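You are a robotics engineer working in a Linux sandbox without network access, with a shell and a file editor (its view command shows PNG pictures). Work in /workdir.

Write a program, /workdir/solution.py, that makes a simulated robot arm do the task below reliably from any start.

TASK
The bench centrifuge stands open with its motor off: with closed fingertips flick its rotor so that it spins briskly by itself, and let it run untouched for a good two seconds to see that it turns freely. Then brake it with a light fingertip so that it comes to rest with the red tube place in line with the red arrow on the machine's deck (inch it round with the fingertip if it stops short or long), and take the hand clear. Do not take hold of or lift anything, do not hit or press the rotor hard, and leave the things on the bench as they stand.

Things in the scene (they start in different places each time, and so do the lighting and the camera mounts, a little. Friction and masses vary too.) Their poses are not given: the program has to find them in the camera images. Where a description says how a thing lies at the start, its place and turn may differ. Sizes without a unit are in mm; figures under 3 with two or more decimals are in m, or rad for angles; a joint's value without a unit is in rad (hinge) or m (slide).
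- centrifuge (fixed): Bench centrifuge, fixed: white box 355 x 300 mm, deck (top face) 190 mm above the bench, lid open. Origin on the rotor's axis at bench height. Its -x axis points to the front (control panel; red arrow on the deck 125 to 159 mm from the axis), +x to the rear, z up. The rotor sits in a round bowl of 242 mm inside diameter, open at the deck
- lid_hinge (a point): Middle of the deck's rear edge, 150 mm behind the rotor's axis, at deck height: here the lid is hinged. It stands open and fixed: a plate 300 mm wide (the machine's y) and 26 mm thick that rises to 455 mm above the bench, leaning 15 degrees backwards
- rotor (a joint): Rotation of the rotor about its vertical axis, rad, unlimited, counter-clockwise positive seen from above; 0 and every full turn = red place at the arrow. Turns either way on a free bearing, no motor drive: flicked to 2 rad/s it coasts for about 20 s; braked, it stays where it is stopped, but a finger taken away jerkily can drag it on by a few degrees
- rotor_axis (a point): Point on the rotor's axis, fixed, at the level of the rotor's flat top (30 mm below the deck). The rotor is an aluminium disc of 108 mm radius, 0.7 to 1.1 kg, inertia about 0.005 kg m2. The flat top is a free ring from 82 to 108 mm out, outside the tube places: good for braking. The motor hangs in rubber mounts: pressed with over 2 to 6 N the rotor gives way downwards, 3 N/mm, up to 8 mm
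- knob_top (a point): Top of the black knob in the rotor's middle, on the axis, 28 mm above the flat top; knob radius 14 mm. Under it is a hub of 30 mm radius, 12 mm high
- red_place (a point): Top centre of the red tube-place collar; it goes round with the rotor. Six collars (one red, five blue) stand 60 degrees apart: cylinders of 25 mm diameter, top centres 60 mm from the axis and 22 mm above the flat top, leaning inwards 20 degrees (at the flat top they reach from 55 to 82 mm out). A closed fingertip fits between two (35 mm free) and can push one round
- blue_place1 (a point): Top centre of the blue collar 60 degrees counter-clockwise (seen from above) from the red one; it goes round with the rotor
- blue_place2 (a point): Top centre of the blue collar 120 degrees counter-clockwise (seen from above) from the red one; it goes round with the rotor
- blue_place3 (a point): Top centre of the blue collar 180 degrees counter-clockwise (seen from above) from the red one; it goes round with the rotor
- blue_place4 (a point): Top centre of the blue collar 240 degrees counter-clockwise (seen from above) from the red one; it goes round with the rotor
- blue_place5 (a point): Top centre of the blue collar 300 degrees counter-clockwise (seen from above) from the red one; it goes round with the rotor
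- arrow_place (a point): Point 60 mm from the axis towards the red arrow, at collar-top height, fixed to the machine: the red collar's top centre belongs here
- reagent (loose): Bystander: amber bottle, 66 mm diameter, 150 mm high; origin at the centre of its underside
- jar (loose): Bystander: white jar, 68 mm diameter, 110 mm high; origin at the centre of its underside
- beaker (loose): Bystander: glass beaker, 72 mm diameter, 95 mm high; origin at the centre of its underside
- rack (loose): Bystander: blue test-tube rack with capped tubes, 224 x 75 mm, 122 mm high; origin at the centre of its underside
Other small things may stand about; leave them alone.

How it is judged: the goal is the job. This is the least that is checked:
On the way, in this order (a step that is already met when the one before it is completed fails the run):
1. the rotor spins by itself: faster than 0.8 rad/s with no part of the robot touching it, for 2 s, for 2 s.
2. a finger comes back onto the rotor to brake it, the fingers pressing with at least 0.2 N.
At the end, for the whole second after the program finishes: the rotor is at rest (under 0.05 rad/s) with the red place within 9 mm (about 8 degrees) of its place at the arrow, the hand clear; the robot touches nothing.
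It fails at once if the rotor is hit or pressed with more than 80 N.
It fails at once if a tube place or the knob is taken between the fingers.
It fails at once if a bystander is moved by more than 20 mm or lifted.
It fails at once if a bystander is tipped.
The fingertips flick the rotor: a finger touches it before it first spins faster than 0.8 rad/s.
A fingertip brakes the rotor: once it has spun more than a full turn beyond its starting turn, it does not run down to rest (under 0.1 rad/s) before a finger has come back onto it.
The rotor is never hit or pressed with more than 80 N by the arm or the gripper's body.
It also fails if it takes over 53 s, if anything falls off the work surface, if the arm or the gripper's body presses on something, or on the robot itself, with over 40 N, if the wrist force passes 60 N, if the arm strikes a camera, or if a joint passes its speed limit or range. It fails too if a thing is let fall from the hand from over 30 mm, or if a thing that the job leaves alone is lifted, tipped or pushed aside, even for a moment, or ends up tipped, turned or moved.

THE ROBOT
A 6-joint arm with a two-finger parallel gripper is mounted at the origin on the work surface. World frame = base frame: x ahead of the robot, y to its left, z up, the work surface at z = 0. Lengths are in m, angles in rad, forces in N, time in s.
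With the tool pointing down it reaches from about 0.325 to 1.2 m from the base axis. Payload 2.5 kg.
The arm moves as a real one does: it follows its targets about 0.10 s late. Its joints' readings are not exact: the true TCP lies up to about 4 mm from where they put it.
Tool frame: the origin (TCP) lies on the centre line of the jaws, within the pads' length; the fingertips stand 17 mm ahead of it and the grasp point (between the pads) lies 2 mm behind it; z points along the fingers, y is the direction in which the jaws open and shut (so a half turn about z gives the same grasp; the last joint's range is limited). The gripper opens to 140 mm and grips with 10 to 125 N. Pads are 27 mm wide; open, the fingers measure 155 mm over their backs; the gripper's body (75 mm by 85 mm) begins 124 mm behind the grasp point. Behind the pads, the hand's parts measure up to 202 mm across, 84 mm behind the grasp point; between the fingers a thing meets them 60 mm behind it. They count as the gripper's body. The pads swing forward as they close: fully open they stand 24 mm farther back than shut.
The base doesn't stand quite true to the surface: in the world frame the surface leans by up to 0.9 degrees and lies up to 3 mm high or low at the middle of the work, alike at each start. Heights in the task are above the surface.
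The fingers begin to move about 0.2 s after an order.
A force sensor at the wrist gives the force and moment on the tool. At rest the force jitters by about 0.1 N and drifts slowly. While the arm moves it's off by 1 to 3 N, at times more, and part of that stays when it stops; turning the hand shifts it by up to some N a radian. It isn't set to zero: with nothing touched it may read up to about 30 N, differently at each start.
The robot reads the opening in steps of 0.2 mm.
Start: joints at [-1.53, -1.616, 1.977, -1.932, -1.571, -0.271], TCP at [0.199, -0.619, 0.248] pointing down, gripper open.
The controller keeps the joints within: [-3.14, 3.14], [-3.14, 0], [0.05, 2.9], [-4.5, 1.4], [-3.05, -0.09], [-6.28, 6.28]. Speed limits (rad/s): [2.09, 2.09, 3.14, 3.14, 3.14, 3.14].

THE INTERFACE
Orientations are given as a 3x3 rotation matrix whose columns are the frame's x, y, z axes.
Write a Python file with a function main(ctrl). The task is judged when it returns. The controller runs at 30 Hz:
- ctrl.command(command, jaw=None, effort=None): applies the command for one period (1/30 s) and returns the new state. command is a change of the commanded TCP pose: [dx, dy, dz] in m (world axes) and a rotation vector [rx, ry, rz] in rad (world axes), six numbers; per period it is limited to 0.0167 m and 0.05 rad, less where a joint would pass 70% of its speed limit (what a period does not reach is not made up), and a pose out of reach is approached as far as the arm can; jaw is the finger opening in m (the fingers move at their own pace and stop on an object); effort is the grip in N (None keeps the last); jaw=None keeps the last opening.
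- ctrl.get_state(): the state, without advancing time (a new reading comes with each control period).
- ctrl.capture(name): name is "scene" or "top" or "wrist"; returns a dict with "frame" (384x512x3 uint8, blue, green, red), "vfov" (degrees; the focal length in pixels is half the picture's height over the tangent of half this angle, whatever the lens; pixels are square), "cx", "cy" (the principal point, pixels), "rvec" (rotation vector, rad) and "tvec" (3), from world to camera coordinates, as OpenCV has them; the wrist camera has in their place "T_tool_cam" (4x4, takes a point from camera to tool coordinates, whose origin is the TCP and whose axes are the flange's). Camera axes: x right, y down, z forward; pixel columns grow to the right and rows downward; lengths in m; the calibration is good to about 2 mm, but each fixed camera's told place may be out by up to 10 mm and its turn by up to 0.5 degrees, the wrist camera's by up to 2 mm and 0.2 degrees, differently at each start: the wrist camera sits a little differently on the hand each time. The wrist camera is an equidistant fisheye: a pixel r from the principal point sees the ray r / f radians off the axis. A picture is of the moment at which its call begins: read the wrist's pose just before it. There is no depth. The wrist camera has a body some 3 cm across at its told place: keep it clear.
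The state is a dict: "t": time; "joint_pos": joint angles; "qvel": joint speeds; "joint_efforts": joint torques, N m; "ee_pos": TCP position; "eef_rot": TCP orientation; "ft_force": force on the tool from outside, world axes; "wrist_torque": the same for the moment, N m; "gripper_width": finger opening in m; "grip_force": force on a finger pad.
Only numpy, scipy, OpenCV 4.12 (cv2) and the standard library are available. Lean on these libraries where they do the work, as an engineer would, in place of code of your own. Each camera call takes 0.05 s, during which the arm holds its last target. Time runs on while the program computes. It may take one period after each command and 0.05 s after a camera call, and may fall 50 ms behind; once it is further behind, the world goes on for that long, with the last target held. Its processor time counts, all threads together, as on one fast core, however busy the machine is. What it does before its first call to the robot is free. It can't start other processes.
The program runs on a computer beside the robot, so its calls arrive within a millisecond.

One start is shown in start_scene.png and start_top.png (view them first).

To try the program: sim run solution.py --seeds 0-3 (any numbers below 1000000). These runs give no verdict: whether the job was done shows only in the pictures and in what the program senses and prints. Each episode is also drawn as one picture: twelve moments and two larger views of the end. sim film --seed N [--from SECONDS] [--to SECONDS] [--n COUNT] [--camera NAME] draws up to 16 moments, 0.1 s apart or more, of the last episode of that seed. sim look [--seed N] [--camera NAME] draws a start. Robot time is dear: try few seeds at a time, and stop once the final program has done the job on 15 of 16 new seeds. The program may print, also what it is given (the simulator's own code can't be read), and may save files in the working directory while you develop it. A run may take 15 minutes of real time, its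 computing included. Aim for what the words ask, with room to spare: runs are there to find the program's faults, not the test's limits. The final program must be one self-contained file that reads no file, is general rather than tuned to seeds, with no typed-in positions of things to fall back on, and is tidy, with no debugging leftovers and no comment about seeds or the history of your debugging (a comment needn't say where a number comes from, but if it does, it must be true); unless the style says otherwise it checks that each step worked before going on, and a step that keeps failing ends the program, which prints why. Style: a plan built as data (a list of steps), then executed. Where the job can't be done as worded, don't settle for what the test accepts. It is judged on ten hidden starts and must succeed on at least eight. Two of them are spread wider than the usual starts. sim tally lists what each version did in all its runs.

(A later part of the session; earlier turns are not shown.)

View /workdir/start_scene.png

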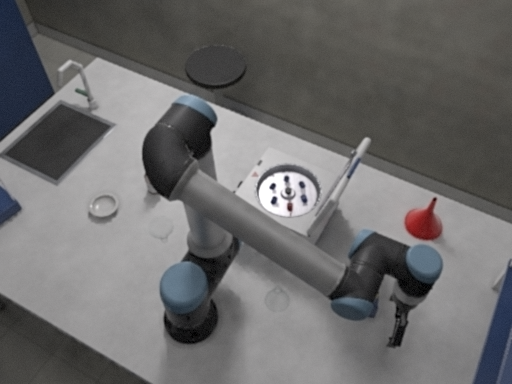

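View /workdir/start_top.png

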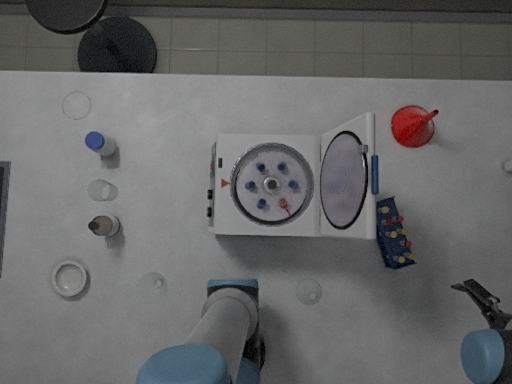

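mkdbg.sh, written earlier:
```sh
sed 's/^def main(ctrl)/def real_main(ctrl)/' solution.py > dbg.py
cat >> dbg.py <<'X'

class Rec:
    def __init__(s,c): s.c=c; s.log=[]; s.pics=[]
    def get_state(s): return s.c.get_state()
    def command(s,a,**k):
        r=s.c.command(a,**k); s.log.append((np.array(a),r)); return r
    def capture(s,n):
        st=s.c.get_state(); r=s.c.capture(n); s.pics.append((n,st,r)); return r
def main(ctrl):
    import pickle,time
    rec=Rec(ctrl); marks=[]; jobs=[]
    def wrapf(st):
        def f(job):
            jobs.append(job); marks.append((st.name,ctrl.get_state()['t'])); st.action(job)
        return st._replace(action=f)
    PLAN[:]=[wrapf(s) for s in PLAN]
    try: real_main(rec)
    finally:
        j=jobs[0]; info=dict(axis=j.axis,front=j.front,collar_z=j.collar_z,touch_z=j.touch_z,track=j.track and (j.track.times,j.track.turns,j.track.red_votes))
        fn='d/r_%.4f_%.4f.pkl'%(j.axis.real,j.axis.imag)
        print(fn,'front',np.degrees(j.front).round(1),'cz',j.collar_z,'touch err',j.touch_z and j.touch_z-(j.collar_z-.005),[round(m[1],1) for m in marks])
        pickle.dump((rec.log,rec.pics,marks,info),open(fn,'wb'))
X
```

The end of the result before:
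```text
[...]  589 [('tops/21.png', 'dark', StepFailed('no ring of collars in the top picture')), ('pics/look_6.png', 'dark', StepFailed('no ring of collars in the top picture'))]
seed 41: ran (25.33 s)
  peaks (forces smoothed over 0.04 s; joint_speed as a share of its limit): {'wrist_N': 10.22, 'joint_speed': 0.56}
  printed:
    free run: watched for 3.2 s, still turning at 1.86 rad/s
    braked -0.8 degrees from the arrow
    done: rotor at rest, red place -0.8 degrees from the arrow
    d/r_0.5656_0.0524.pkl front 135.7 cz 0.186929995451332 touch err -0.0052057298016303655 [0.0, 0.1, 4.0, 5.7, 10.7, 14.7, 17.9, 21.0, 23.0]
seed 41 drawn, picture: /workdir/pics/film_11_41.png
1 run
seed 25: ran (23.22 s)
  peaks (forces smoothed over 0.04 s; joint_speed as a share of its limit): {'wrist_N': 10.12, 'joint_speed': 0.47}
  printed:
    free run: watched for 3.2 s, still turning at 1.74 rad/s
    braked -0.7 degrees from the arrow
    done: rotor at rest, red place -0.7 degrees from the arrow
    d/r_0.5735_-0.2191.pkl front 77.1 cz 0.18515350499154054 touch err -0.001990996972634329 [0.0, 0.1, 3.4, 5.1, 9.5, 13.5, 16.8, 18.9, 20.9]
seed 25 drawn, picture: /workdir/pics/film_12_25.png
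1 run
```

```bash
cd /workdir; python3 an.py d/r_0.5656_0.0524.pkl; python3 -c "
import cv2,numpy as np
a=cv2.imread('m.png')[:690];b=cv2.imread('m2.png');cv2.imwrite('m.png',np.vstack([cv2.resize(a,(1536,560)),b]))"; sed -n '325,480p' solution.py
```

View /workdir/m.png

```text
[ 0  0  0 40  0  0] 50
res deg 0.262134258266693
        arm.settle()

    def feel_ring(self, lowest):
        """Sink slowly until the ring pushes back; returns the TCP height of first contact."""
        arm = self.arm
        free = arm.hold(0.2)[2]
        heights, pushes = [], []
        while arm.pos[2] > lowest:
            arm.step(arm.pos - [0, 0, 0.005 * DT], arm.yaw)
            heights.append(arm.state["ee_pos"][2])
            pushes.append(arm.state["ft_force"][2] - free)
            drift = np.median(pushes[-12:-2]) if len(pushes) > 4 else 0.0
            if len(pushes) > 1 and min(pushes[-2:]) - drift > TOUCH_FORCE:
                return heights[-2]
        self.leave_bowl()
        raise StepFailed("the fingertips did not meet the rotor")

    def lift_off(self):
        """Take the fingertips off the ring slowly and straight up, so as not to drag it."""
        self.arm.move_z(self.touch_z + 0.0015, speed=0.004)
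        self.arm.move_z(self.touch_z + HOVER)

    def sight_collars(self):
        """The time of a wrist picture and the angles of the red and blue collars in it."""
        self.arm.hold(DT)
        view = View(self.ctrl, "wrist")
        red, blue = collars_on_circle(view, self.axis, self.collar_z)
        return view.time, red - self.front, blue - self.front

    def read_red_place(self):
        """The red place's angle from the viewing pose."""
        for _ in range(3):
            _, red, blue = self.sight_collars()
            turn = hexagon_phase(np.r_[red, blue])
            if turn is not None and len(red) == 1:
                return wrap(turn + PITCH * round((red[0] - turn) / PITCH))
            if turn is not None and len(blue) == 5:
                return np.angle(-np.exp(1j * blue).sum())
        raise StepFailed("the red place is not to be seen")

    def resting_angle(self):
        """The red place's angle once it has stopped changing."""
        self.go_to_view()
        angle = self.read_red_place()
        for _ in range(5):
            self.arm.hold(0.4)
            before, angle = angle, self.read_red_place()
            if abs(wrap(angle - before)) < 0.005:
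                return angle
        raise StepFailed("the rotor is still turning")

    # The steps.

    def find_machine(self):
        view = View(self.ctrl, "top")
        z = COLLAR_TOP_Z - COLLAR_HEIGHT / 3
        red, blue, grid = view.colour_maps(view.spot_below(z), z, 0.48, 0.003)
        axis, _, count = fit_hexagon(np.r_[blobs(red, grid)[:15], blobs(blue, grid)[:30]], 0.012)
        if count < 5:
            raise StepFailed("no ring of collars in the top picture")
        self.axis, self.front = axis, find_arrow(view, axis, DECK_Z)

    def travel(self):
        self.arm.move_z(TRAVEL_Z, speed=0.28)
        self.arm.move(*self.view_pose(TRAVEL_Z), speed=0.28)
        self.arm.settle()
        if self.arm.state["gripper_width"] > 0.002:
            raise StepFailed("the fingers did not close")

    def measure_machine(self):
        self.go_to_view()
        view = View(self.ctrl, "wrist")
        red, blue, grid = view.colour_maps(self.axis, COLLAR_TOP_Z, 0.12, 0.001)
        centre, radius, count = fit_hexagon(np.r_[mouths(red, grid), mouths(blue, grid)], 0.004)
        if count < 4:
            raise StepFailed("too few collars in the wrist picture")
        # The hexagon's apparent size gives its distance from the camera.
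        scale, eye = COLLAR_CIRCLE / radius, complex(*view.pos[:2])
        collar_z = view.pos[2] + (COLLAR_TOP_Z - view.pos[2]) * scale
        if abs(collar_z - COLLAR_TOP_Z) > 0.02:
            raise StepFailed("the collars are not at the height expected")
        axis = eye + (centre - eye) * scale
        self.front = find_arrow(view, axis, collar_z + DECK_Z - COLLAR_TOP_Z)
        self.axis, self.collar_z = axis, collar_z

    def find_ring_height(self):
        expected = self.collar_z - COLLAR_HEIGHT + TIP
        self.go_over_ring(0.0, expected + 0.007)
        self.touch_z = self.feel_ring(expected - 0.011)
        self.lift_off()

    def flick(self):
        """Speed up along the ring under light pressure, rise at full speed, slow down in the air."""
        times = np.arange(1, 25) * DT
        speed = np.interp(times, [0, 0.27, 0.47, 0.73], [0, FLICK_SPEED, FLICK_SPEED, 0])
        angles = np.cumsum(speed) * DT
        start = -angles[-1] / 2
        heights = self.touch_z + np.interp(times, [0.30, 0.43], [-FLICK_PRESS, HOVER])
        follow = 0.5            # keeps the hand's turning within its speed limit
        self.go_over_ring(start, self.touch_z + HOVER, follow)
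        free = self.arm.hold(0.15)[2]
        self.arm.move_z(self.touch_z - FLICK_PRESS, speed=0.015)
        if self.arm.hold(0.3)[2] - free < TOUCH_FORCE:
            self.lift_off()
            raise StepFailed("the fingertips do not press on the ring")
        for angle, z in zip(angles, heights):
            self.arm.step(*self.ring_pose(start + angle, z, follow))
        self.go_over_ring(0.0, self.touch_z + HOVER, follow)

    def watch_free_run(self):
        self.track = Track()
        end = self.arm.time + FREE_RUN
        while self.arm.time < end:
            self.track.add(*self.sight_collars())
        speed = self.track.red_angle().deriv()(self.arm.time)
        if speed < BRISK:
            raise StepFailed(f"the rotor turns at only {speed:.2f} rad/s")
        if self.track.red_votes.max() < 3:
            raise StepFailed("the red place was not seen going round")
        print(f"free run: watched for {FREE_RUN} s, still turning at {speed:.2f} rad/s")

    def brake(self):
        """Time the fingertips to land on the ring as the red place comes up to the arrow."""
        arm = self.arm
        lead = HOVER / BRAKE_DESCENT + LAG
        free = arm.hold(0.15)[2]
        while True:
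            red_angle = self.track.red_angle()
            ready = arm.time + lead
            speed = red_angle.deriv()(ready)
            can_wait = speed > 0.5 and arm.time < LAST_START
            wait = (-red_angle(ready)) % (2 * np.pi) / speed if can_wait else 0.0
            if wait < 0.25:
                break
            self.track.add(*self.sight_collars())
        start = arm.time + wait
        lowest = self.touch_z - LIGHT_PRESS
        while arm.pos[2] > lowest:
            sunk = BRAKE_DESCENT * max(arm.time + DT - start, 0)
            arm.step(np.r_[arm.pos[:2], max(self.touch_z + HOVER - sunk, lowest)], arm.yaw)
        while arm.hold(0.35)[2] - free < TOUCH_FORCE:
            if arm.pos[2] < self.touch_z - 0.003:
                raise StepFailed("the fingertips do not press on the ring")
            arm.move_z(arm.pos[2] - LIGHT_PRESS)
        arm.hold(0.4)
        self.lift_off()

    def align(self):
        """Check where the rotor rests, and inch it round if that is off the arrow."""
        if self.error is None:
            self.error = self.resting_angle()
            print(f"braked {np.degrees(self.error):+.1f} degrees from the arrow")
        if abs(self.error) > ALIGNED:
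            stroke = np.clip(-self.error, -LONGEST_INCH, LONGEST_INCH)
            self.error = None
            self.go_over_ring(-stroke / 2, self.touch_z + 0.003)
```

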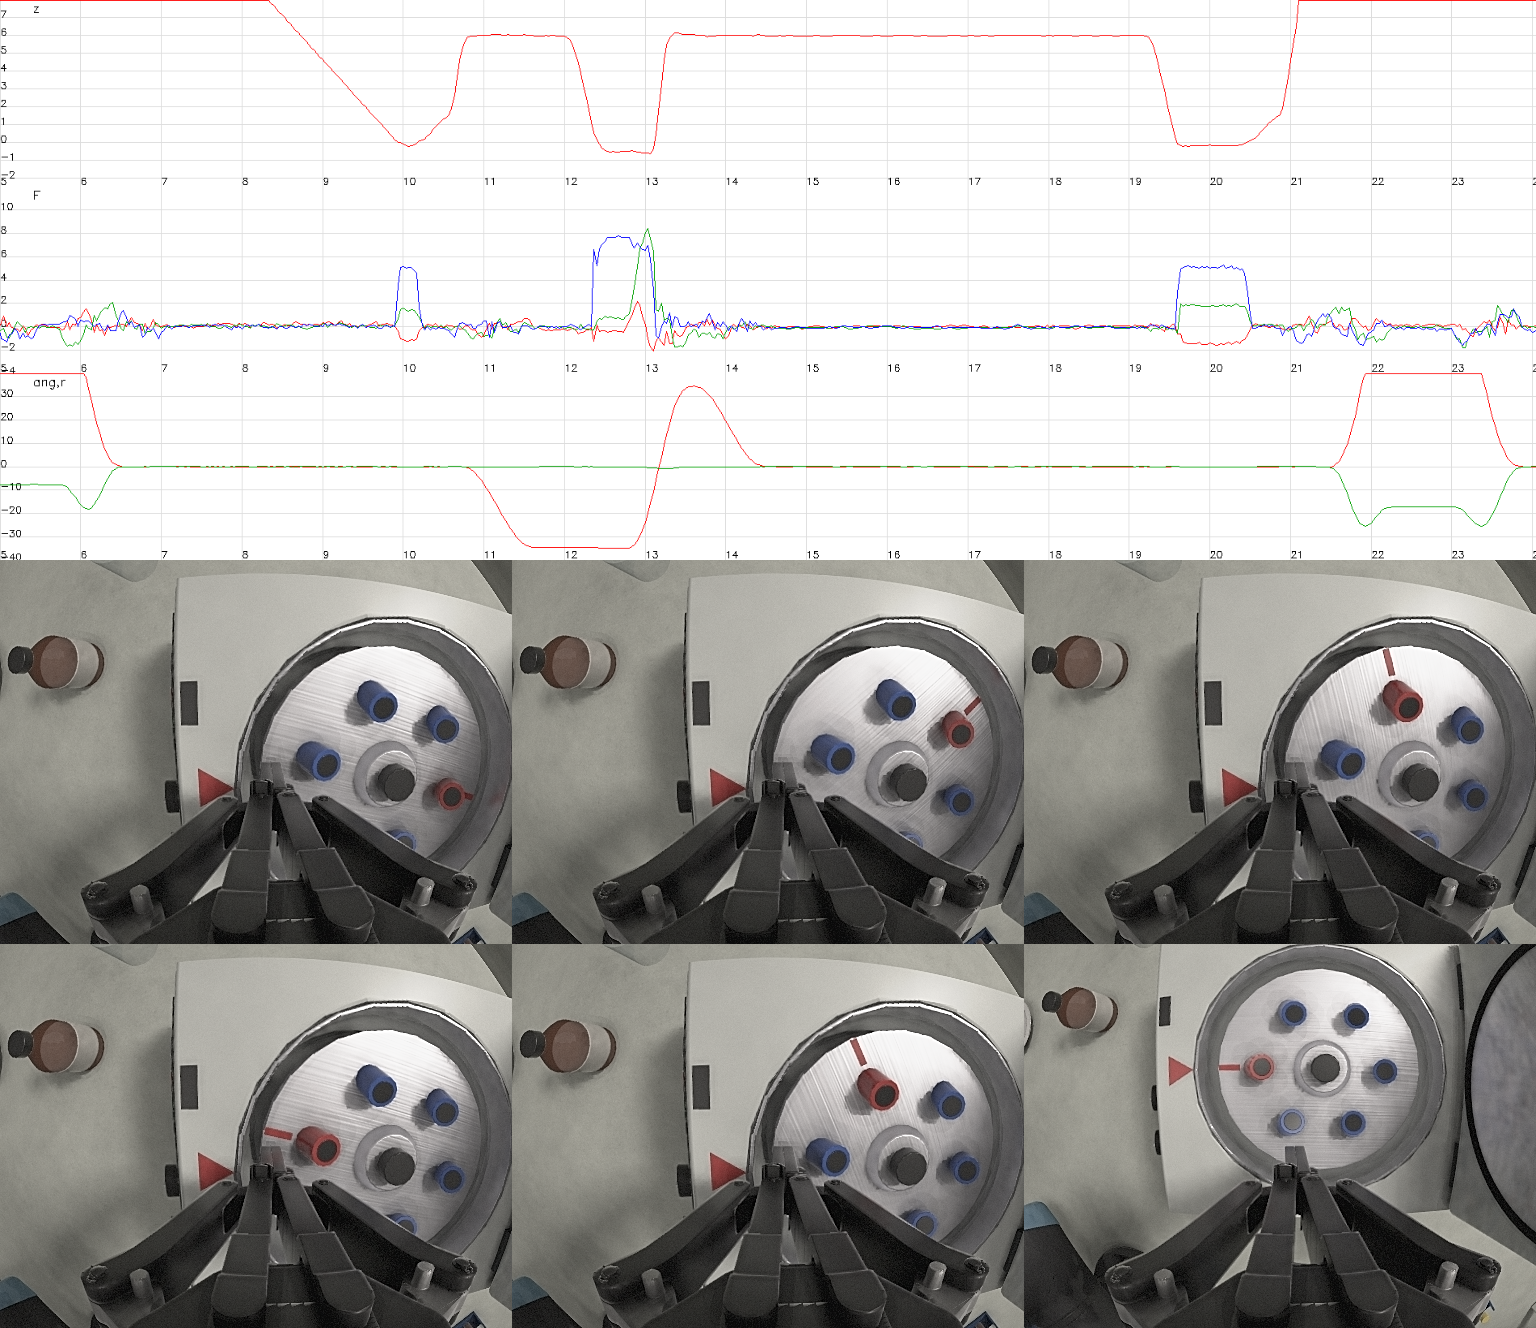

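```bash
cd /workdir; sed -i 's/print(f"braked {/print(f"at rest {/' solution.py; sim run solution.py --seeds 1000-1007
```

```text
seed 1000: ran (26.05 s)
  peaks (forces smoothed over 0.04 s; joint_speed as a share of its limit): {'wrist_N': 10.09, 'joint_speed': 0.52}
  printed:
    free run: watched for 3.2 s, still turning at 1.78 rad/s
    at rest -0.5 degrees from the arrow
    done: rotor at rest, red place -0.5 degrees from the arrow
seed 1001: ran (27.42 s)
  peaks (forces smoothed over 0.04 s; joint_speed as a share of its limit): {'wrist_N': 10.6, 'joint_speed': 0.54}
  printed:
    free run: watched for 3.2 s, still turning at 1.83 rad/s
    at rest -0.1 degrees from the arrow
    done: rotor at rest, red place -0.1 degrees from the arrow
seed 1002: ran (25.95 s)
  peaks (forces smoothed over 0.04 s; joint_speed as a share of its limit): {'wrist_N': 8.65, 'joint_speed': 0.51}
  printed:
    free run: watched for 3.2 s, still turning at 1.92 rad/s
    at rest +0.7 degrees from the arrow
    done: rotor at rest, red place +0.7 degrees from the arrow
seed 1003: ran (24.38 s)
  peaks (forces smoothed over 0.04 s; joint_speed as a share of its limit): {'wrist_N': 8.05, 'joint_speed': 0.52}
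  printed:
    free run: watched for 3.2 s, still turning at 1.96 rad/s
    at rest +0.4 degrees from the arrow
    done: rotor at rest, red place +0.4 degrees from the arrow
seed 1004: ran (24.68 s)
  peaks (forces smoothed over 0.04 s; joint_speed as a share of its limit): {'wrist_N': 7.76, 'joint_speed': 0.54}
  printed:
    free run: watched for 3.2 s, still turning at 2.00 rad/s
    at rest +0.1 degrees from the arrow
    done: rotor at rest, red place +0.1 degrees from the arrow
seed 1005: ran (24.63 s)
  peaks (forces smoothed over 0.04 s; joint_speed as a share of its limit): {'wrist_N': 7.15, 'joint_speed': 0.54}
  printed:
    free run: watched for 3.2 s, still turning at 2.02 rad/s
    at rest +1.4 degrees from the arrow
    done: rotor at rest, red place +1.4 degrees from the arrow
seed 1006: ran (24.9 s)
  peaks (forces smoothed over 0.04 s; joint_speed as a share of its limit): {'wrist_N': 9.16, 'joint_speed': 0.45}
  printed:
    free run: watched for 3.2 s, still turning at 1.79 rad/s
    at rest -0.3 degrees from the arrow
    done: rotor at rest, red place -0.3 degrees from the arrow
seed 1007: ran (25.23 s)
  peaks (forces smoothed over 0.04 s; joint_speed as a share of its limit): {'wrist_N': 7.08, 'joint_speed': 0.4}
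  printed:
    free run: watched for 3.2 s, still turning at 1.91 rad/s
    at rest -0.0 degrees from the arrow
    done: rotor at rest, red place -0.0 degrees from the arrow
seed 1000 drawn, picture: /workdir/pics/film_20_1000.png
seed 1001 drawn, picture: /workdir/pics/film_20_1001.png
seed 1002 drawn, picture: /workdir/pics/film_20_1002.png
seed 1003 drawn, picture: /workdir/pics/film_20_1003.png
seed 1004 drawn, picture: /workdir/pics/film_20_1004.png
seed 1005 drawn, picture: /workdir/pics/film_20_1005.png
seed 1006 drawn, picture: /workdir/pics/film_20_1006.png
seed 1007 drawn, picture: /workdir/pics/film_20_1007.png
8 run
```

```bash
cd /workdir; sim run solution.py --seeds 1008-1015 | grep -v drawn; python3 -c "
import cv2,glob,numpy as np
fs=[glob.glob(f'pics/film_*_{s}.png')[0] for s in range(1000,1016)]
ims=[cv2.imread(f) for f in fs]
a=[cv2.resize(i[675+100:675+320,200:500],(450,330),interpolation=cv2.INTER_CUBIC) for i in ims]
cv2.imwrite('m.png',np.vstack([np.hstack(a[i:i+4]) for i in range(0,16,4)]))
b=[np.hstack([i[:225,:300],i[450:675,900:]]) for i in ims]+[np.zeros((225,600,3),np.uint8)]*2
cv2.imwrite('m2.png',np.vstack([np.hstack(b[i:i+3]) for i in range(0,18,3)]))"; sim tally
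```

View /workdir/m.png

View /workdir/m2.png

```text
seed 1008: ran (24.62 s)
  peaks (forces smoothed over 0.04 s; joint_speed as a share of its limit): {'wrist_N': 7.62, 'joint_speed': 0.49}
  printed:
    free run: watched for 3.2 s, still turning at 1.96 rad/s
    at rest -0.0 degrees from the arrow
    done: rotor at rest, red place -0.0 degrees from the arrow
seed 1009: ran (24.57 s)
  peaks (forces smoothed over 0.04 s; joint_speed as a share of its limit): {'wrist_N': 8.31, 'joint_speed': 0.49}
  printed:
    free run: watched for 3.2 s, still turning at 1.90 rad/s
    at rest -0.7 degrees from the arrow
    done: rotor at rest, red place -0.7 degrees from the arrow
seed 1010: ran (23.93 s)
  peaks (forces smoothed over 0.04 s; joint_speed as a share of its limit): {'wrist_N': 8.03, 'joint_speed': 0.51}
  printed:
    free run: watched for 3.2 s, still turning at 1.95 rad/s
    at rest +1.7 degrees from the arrow
    done: rotor at rest, red place +1.7 degrees from the arrow
seed 1011: ran (27.48 s)
  peaks (forces smoothed over 0.04 s; joint_speed as a share of its limit): {'wrist_N': 8.72, 'joint_speed': 0.44}
  printed:
    free run: watched for 3.2 s, still turning at 1.80 rad/s
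    at rest -0.2 degrees from the arrow
    done: rotor at rest, red place -0.2 degrees from the arrow
seed 1012: ran (25.92 s)
  peaks (forces smoothed over 0.04 s; joint_speed as a share of its limit): {'wrist_N': 8.44, 'joint_speed': 0.51}
  printed:
    free run: watched for 3.2 s, still turning at 1.92 rad/s
    at rest -0.5 degrees from the arrow
    done: rotor at rest, red place -0.5 degrees from the arrow
seed 1013: ran (25.55 s)
  peaks (forces smoothed over 0.04 s; joint_speed as a share of its limit): {'wrist_N': 10.02, 'joint_speed': 0.48}
  printed:
    free run: watched for 3.2 s, still turning at 1.78 rad/s
    at rest -0.6 degrees from the arrow
    done: rotor at rest, red place -0.6 degrees from the arrow
seed 1014: ran (25.95 s)
  peaks (forces smoothed over 0.04 s; joint_speed as a share of its limit): {'wrist_N': 11.12, 'joint_speed': 0.56}
  printed:
    free run: watched for 3.2 s, still turning at 1.82 rad/s
    at rest -0.1 degrees from the arrow
    done: rotor at rest, red place -0.1 degrees from the arrow
seed 1015: ran (28.23 s)
  peaks (forces smoothed over 0.04 s; joint_speed as a share of its limit): {'wrist_N': 10.21, 'joint_speed': 0.48}
  printed:
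    free run: watched for 3.2 s, still turning at 1.78 rad/s
    at rest -0.9 degrees from the arrow
    done: rotor at rest, red place -0.9 degrees from the arrow
8 run
version 1, p0.py: 1 runs, on seeds 2; peak wrist force 0 N, highest fall 0 mm, largest shift of a thing to be left alone 0 mm
version 2, p1.py: 2 runs, on seeds 2-3; peak wrist force 2 N, highest fall 0 mm, largest shift of a thing to be left alone 0 mm
version 3, dbg.py: 1 runs, on seeds 2; peak wrist force 8 N, highest fall 0 mm, largest shift of a thing to be left alone 0 mm
version 4, dbg.py: 4 runs, on seeds 4-7; peak wrist force 9 N, highest fall 0 mm, largest shift of a thing to be left alone 0 mm
version 5, f1.py: 1 runs, on seeds 8; peak wrist force 9 N, highest fall 0 mm, largest shift of a thing to be left alone 0 mm
version 6, f2.py: 1 runs, on seeds 9; peak wrist force 8 N, highest fall 0 mm, largest shift of a thing to be left alone 0 mm
version 7, dbg.py: 2 runs, on seeds 25,41; peak wrist force 10 N, highest fall 0 mm, largest shift of a thing to be left alone 0 mm
version 8, solution.py as it stands: 16 runs, on seeds 1000-1015; peak wrist force 11 N, highest fall 0 mm, largest shift of a thing to be left alone 0 mm
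```

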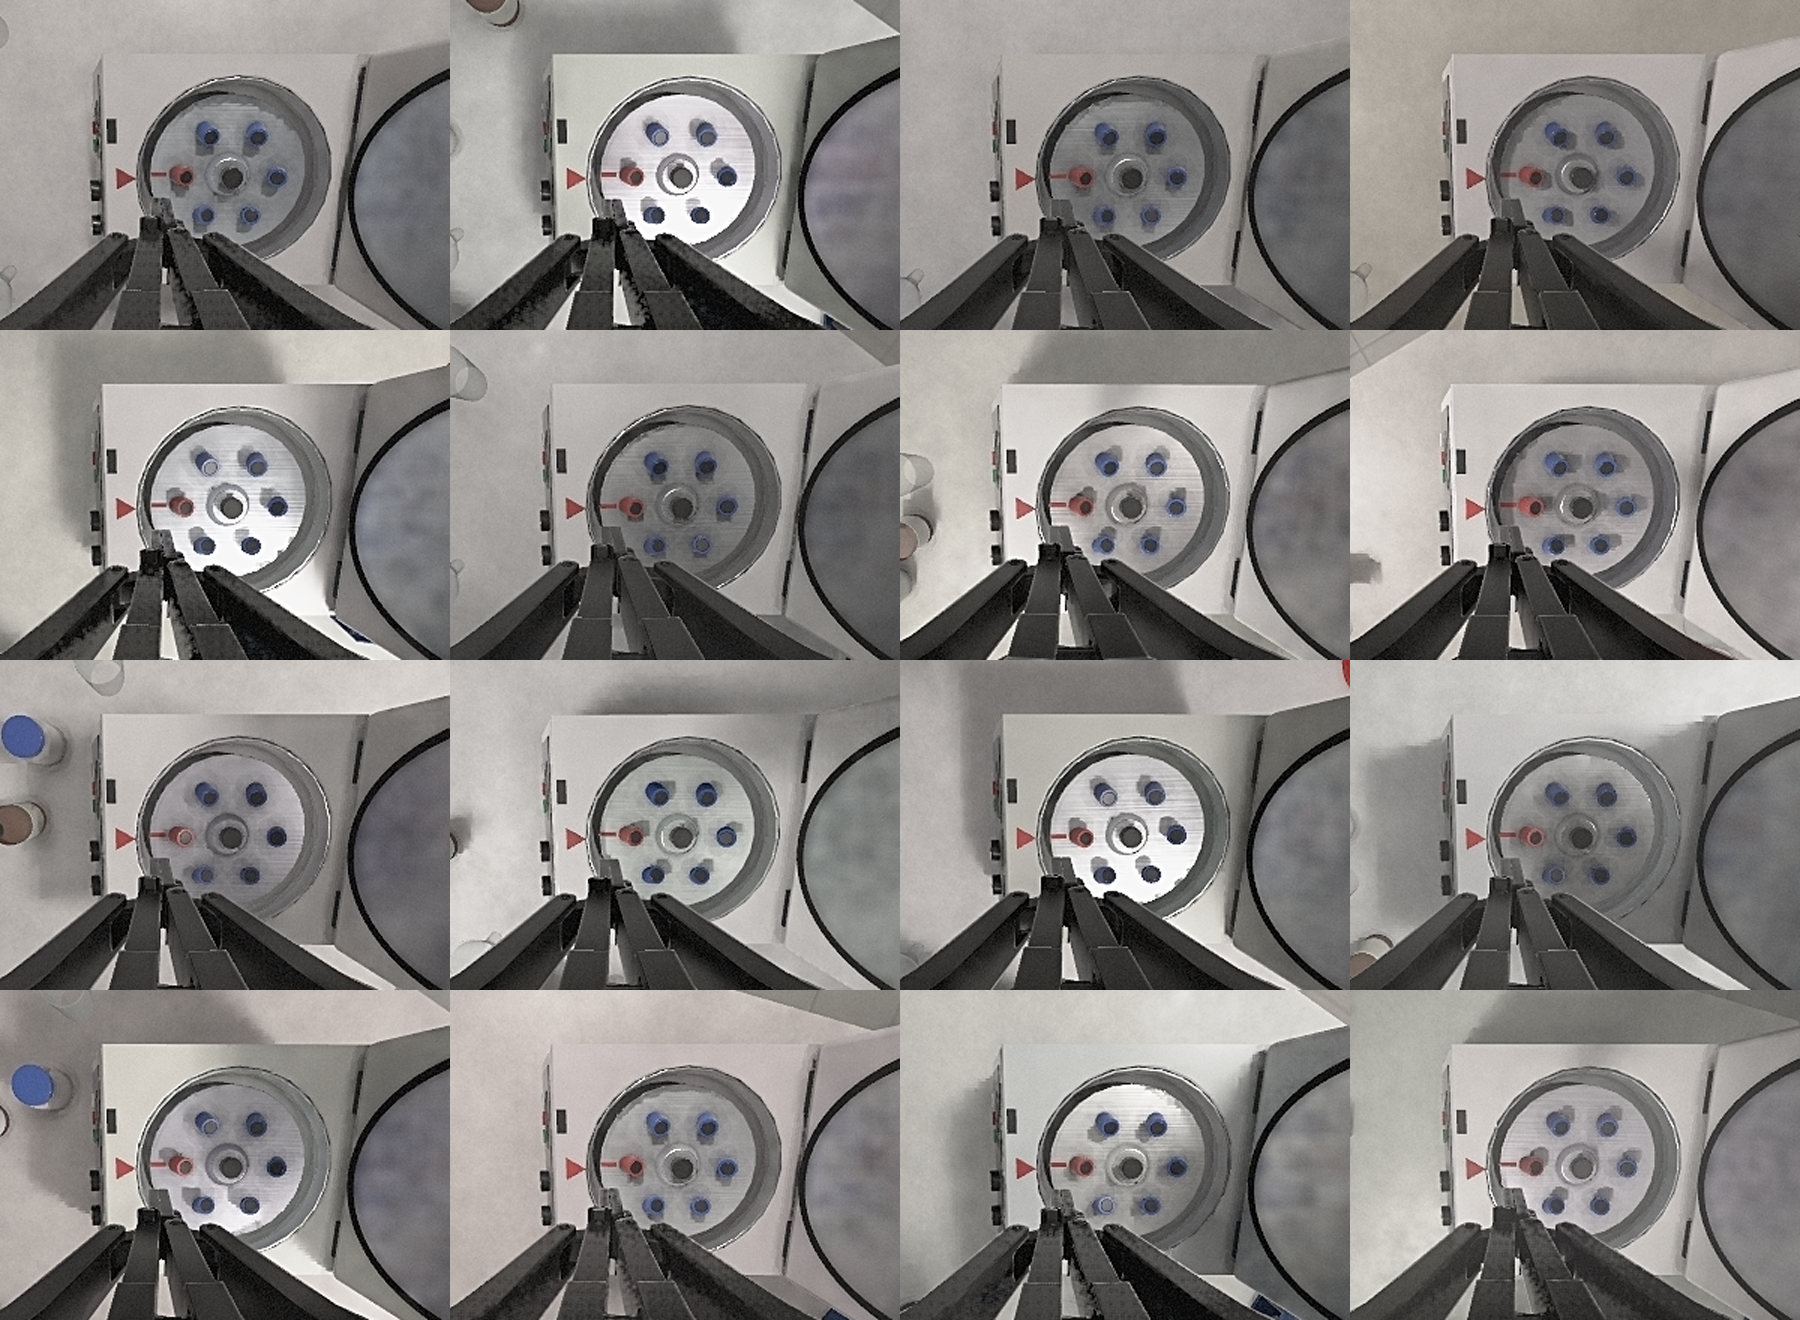

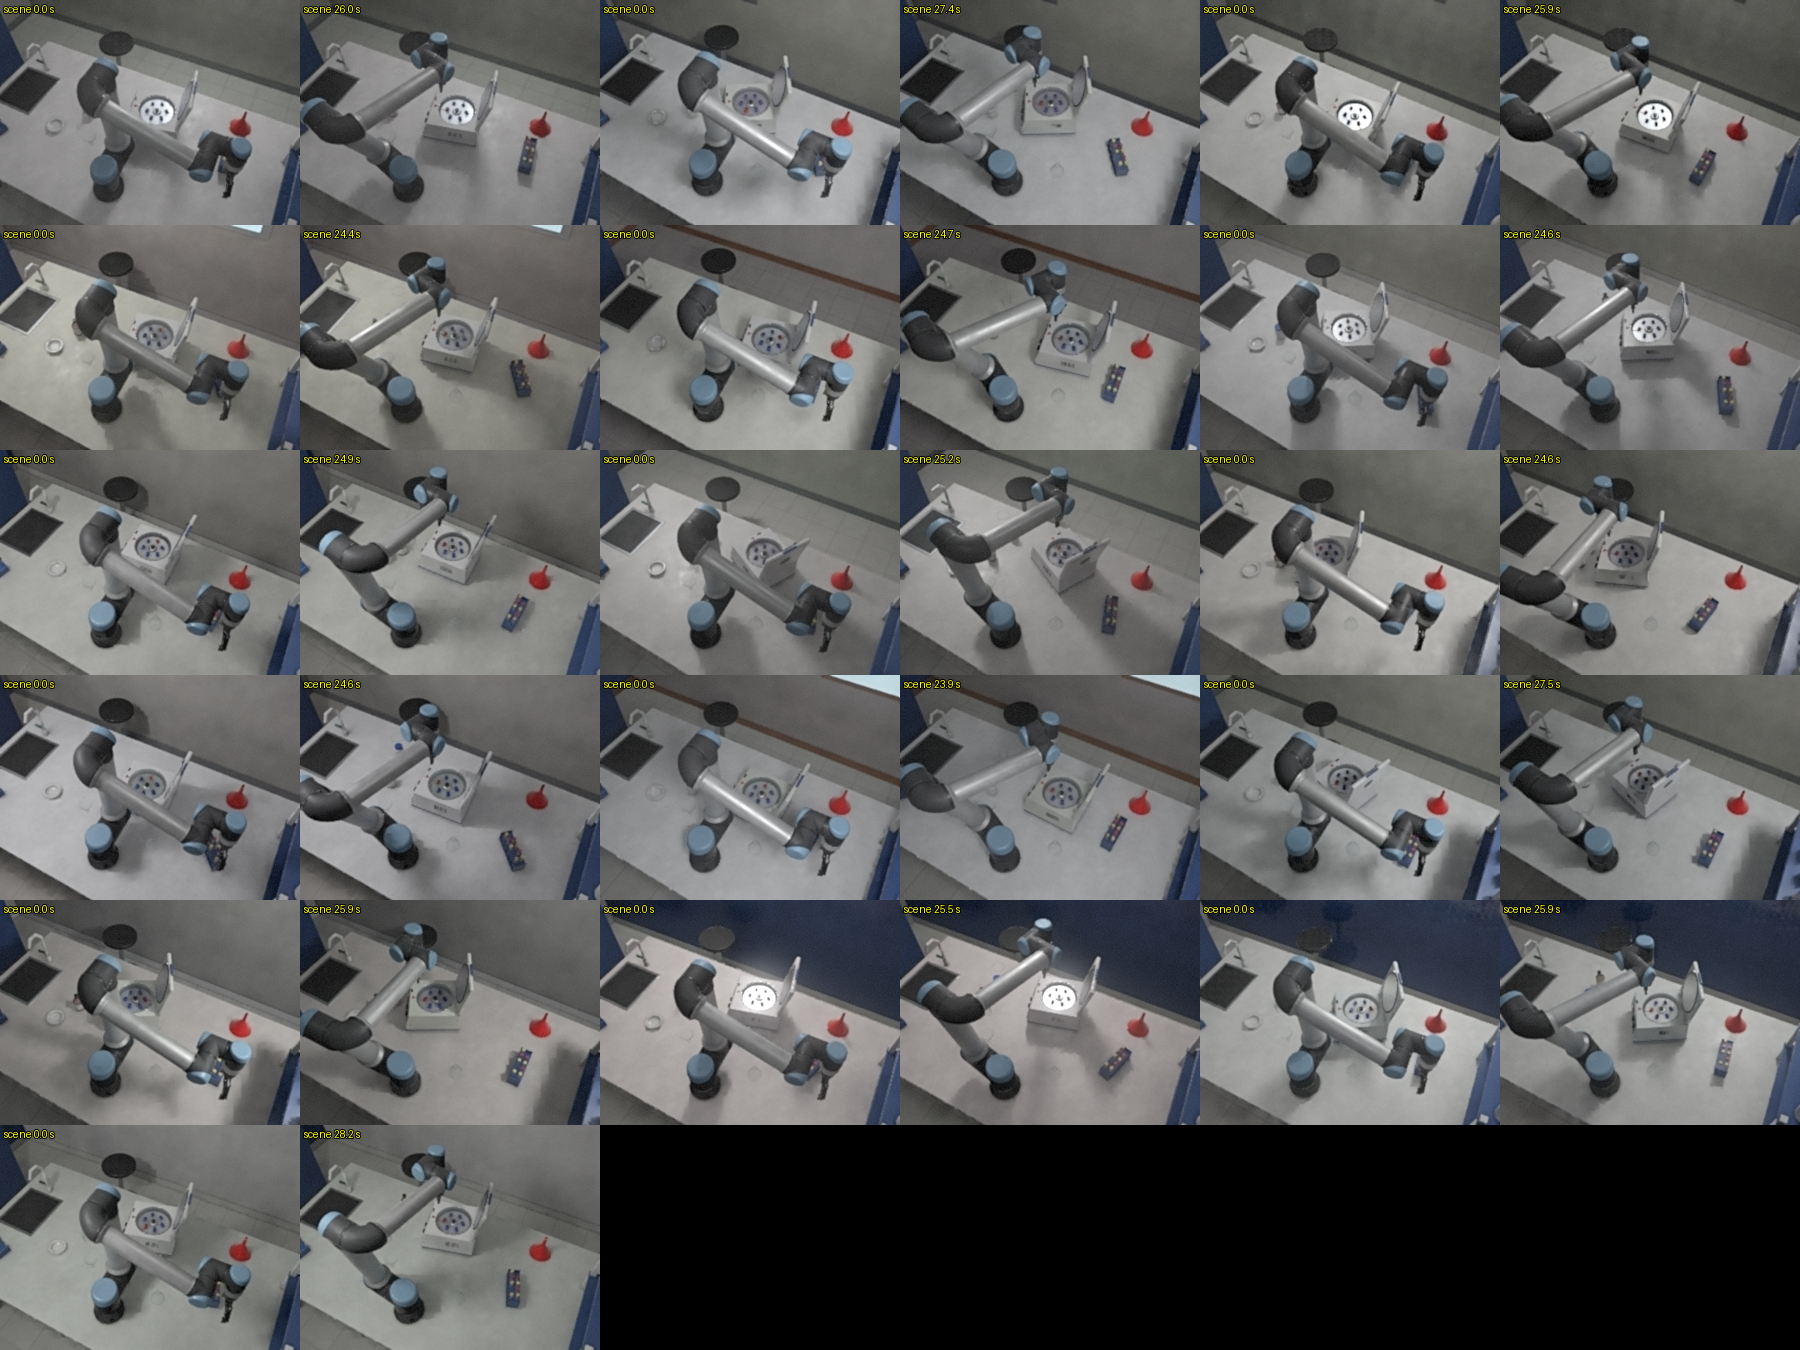

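```bash
cd /workdir; rm -rf d tops __pycache__ p0.py p1.py t[0-4].py f1.py f2.py dbg.py mkdbg.sh an.py m.png m2.png; ls; grep -n -i "seed\|debug\|open(" solution.py; sim tally | tail -1
```

```text
pics
solution.py
start_scene.png
start_top.png
version 8, solution.py as it stands: 16 runs, on seeds 1000-1015; peak wrist force 11 N, highest fall 0 mm, largest shift of a thing to be left alone 0 mm
```

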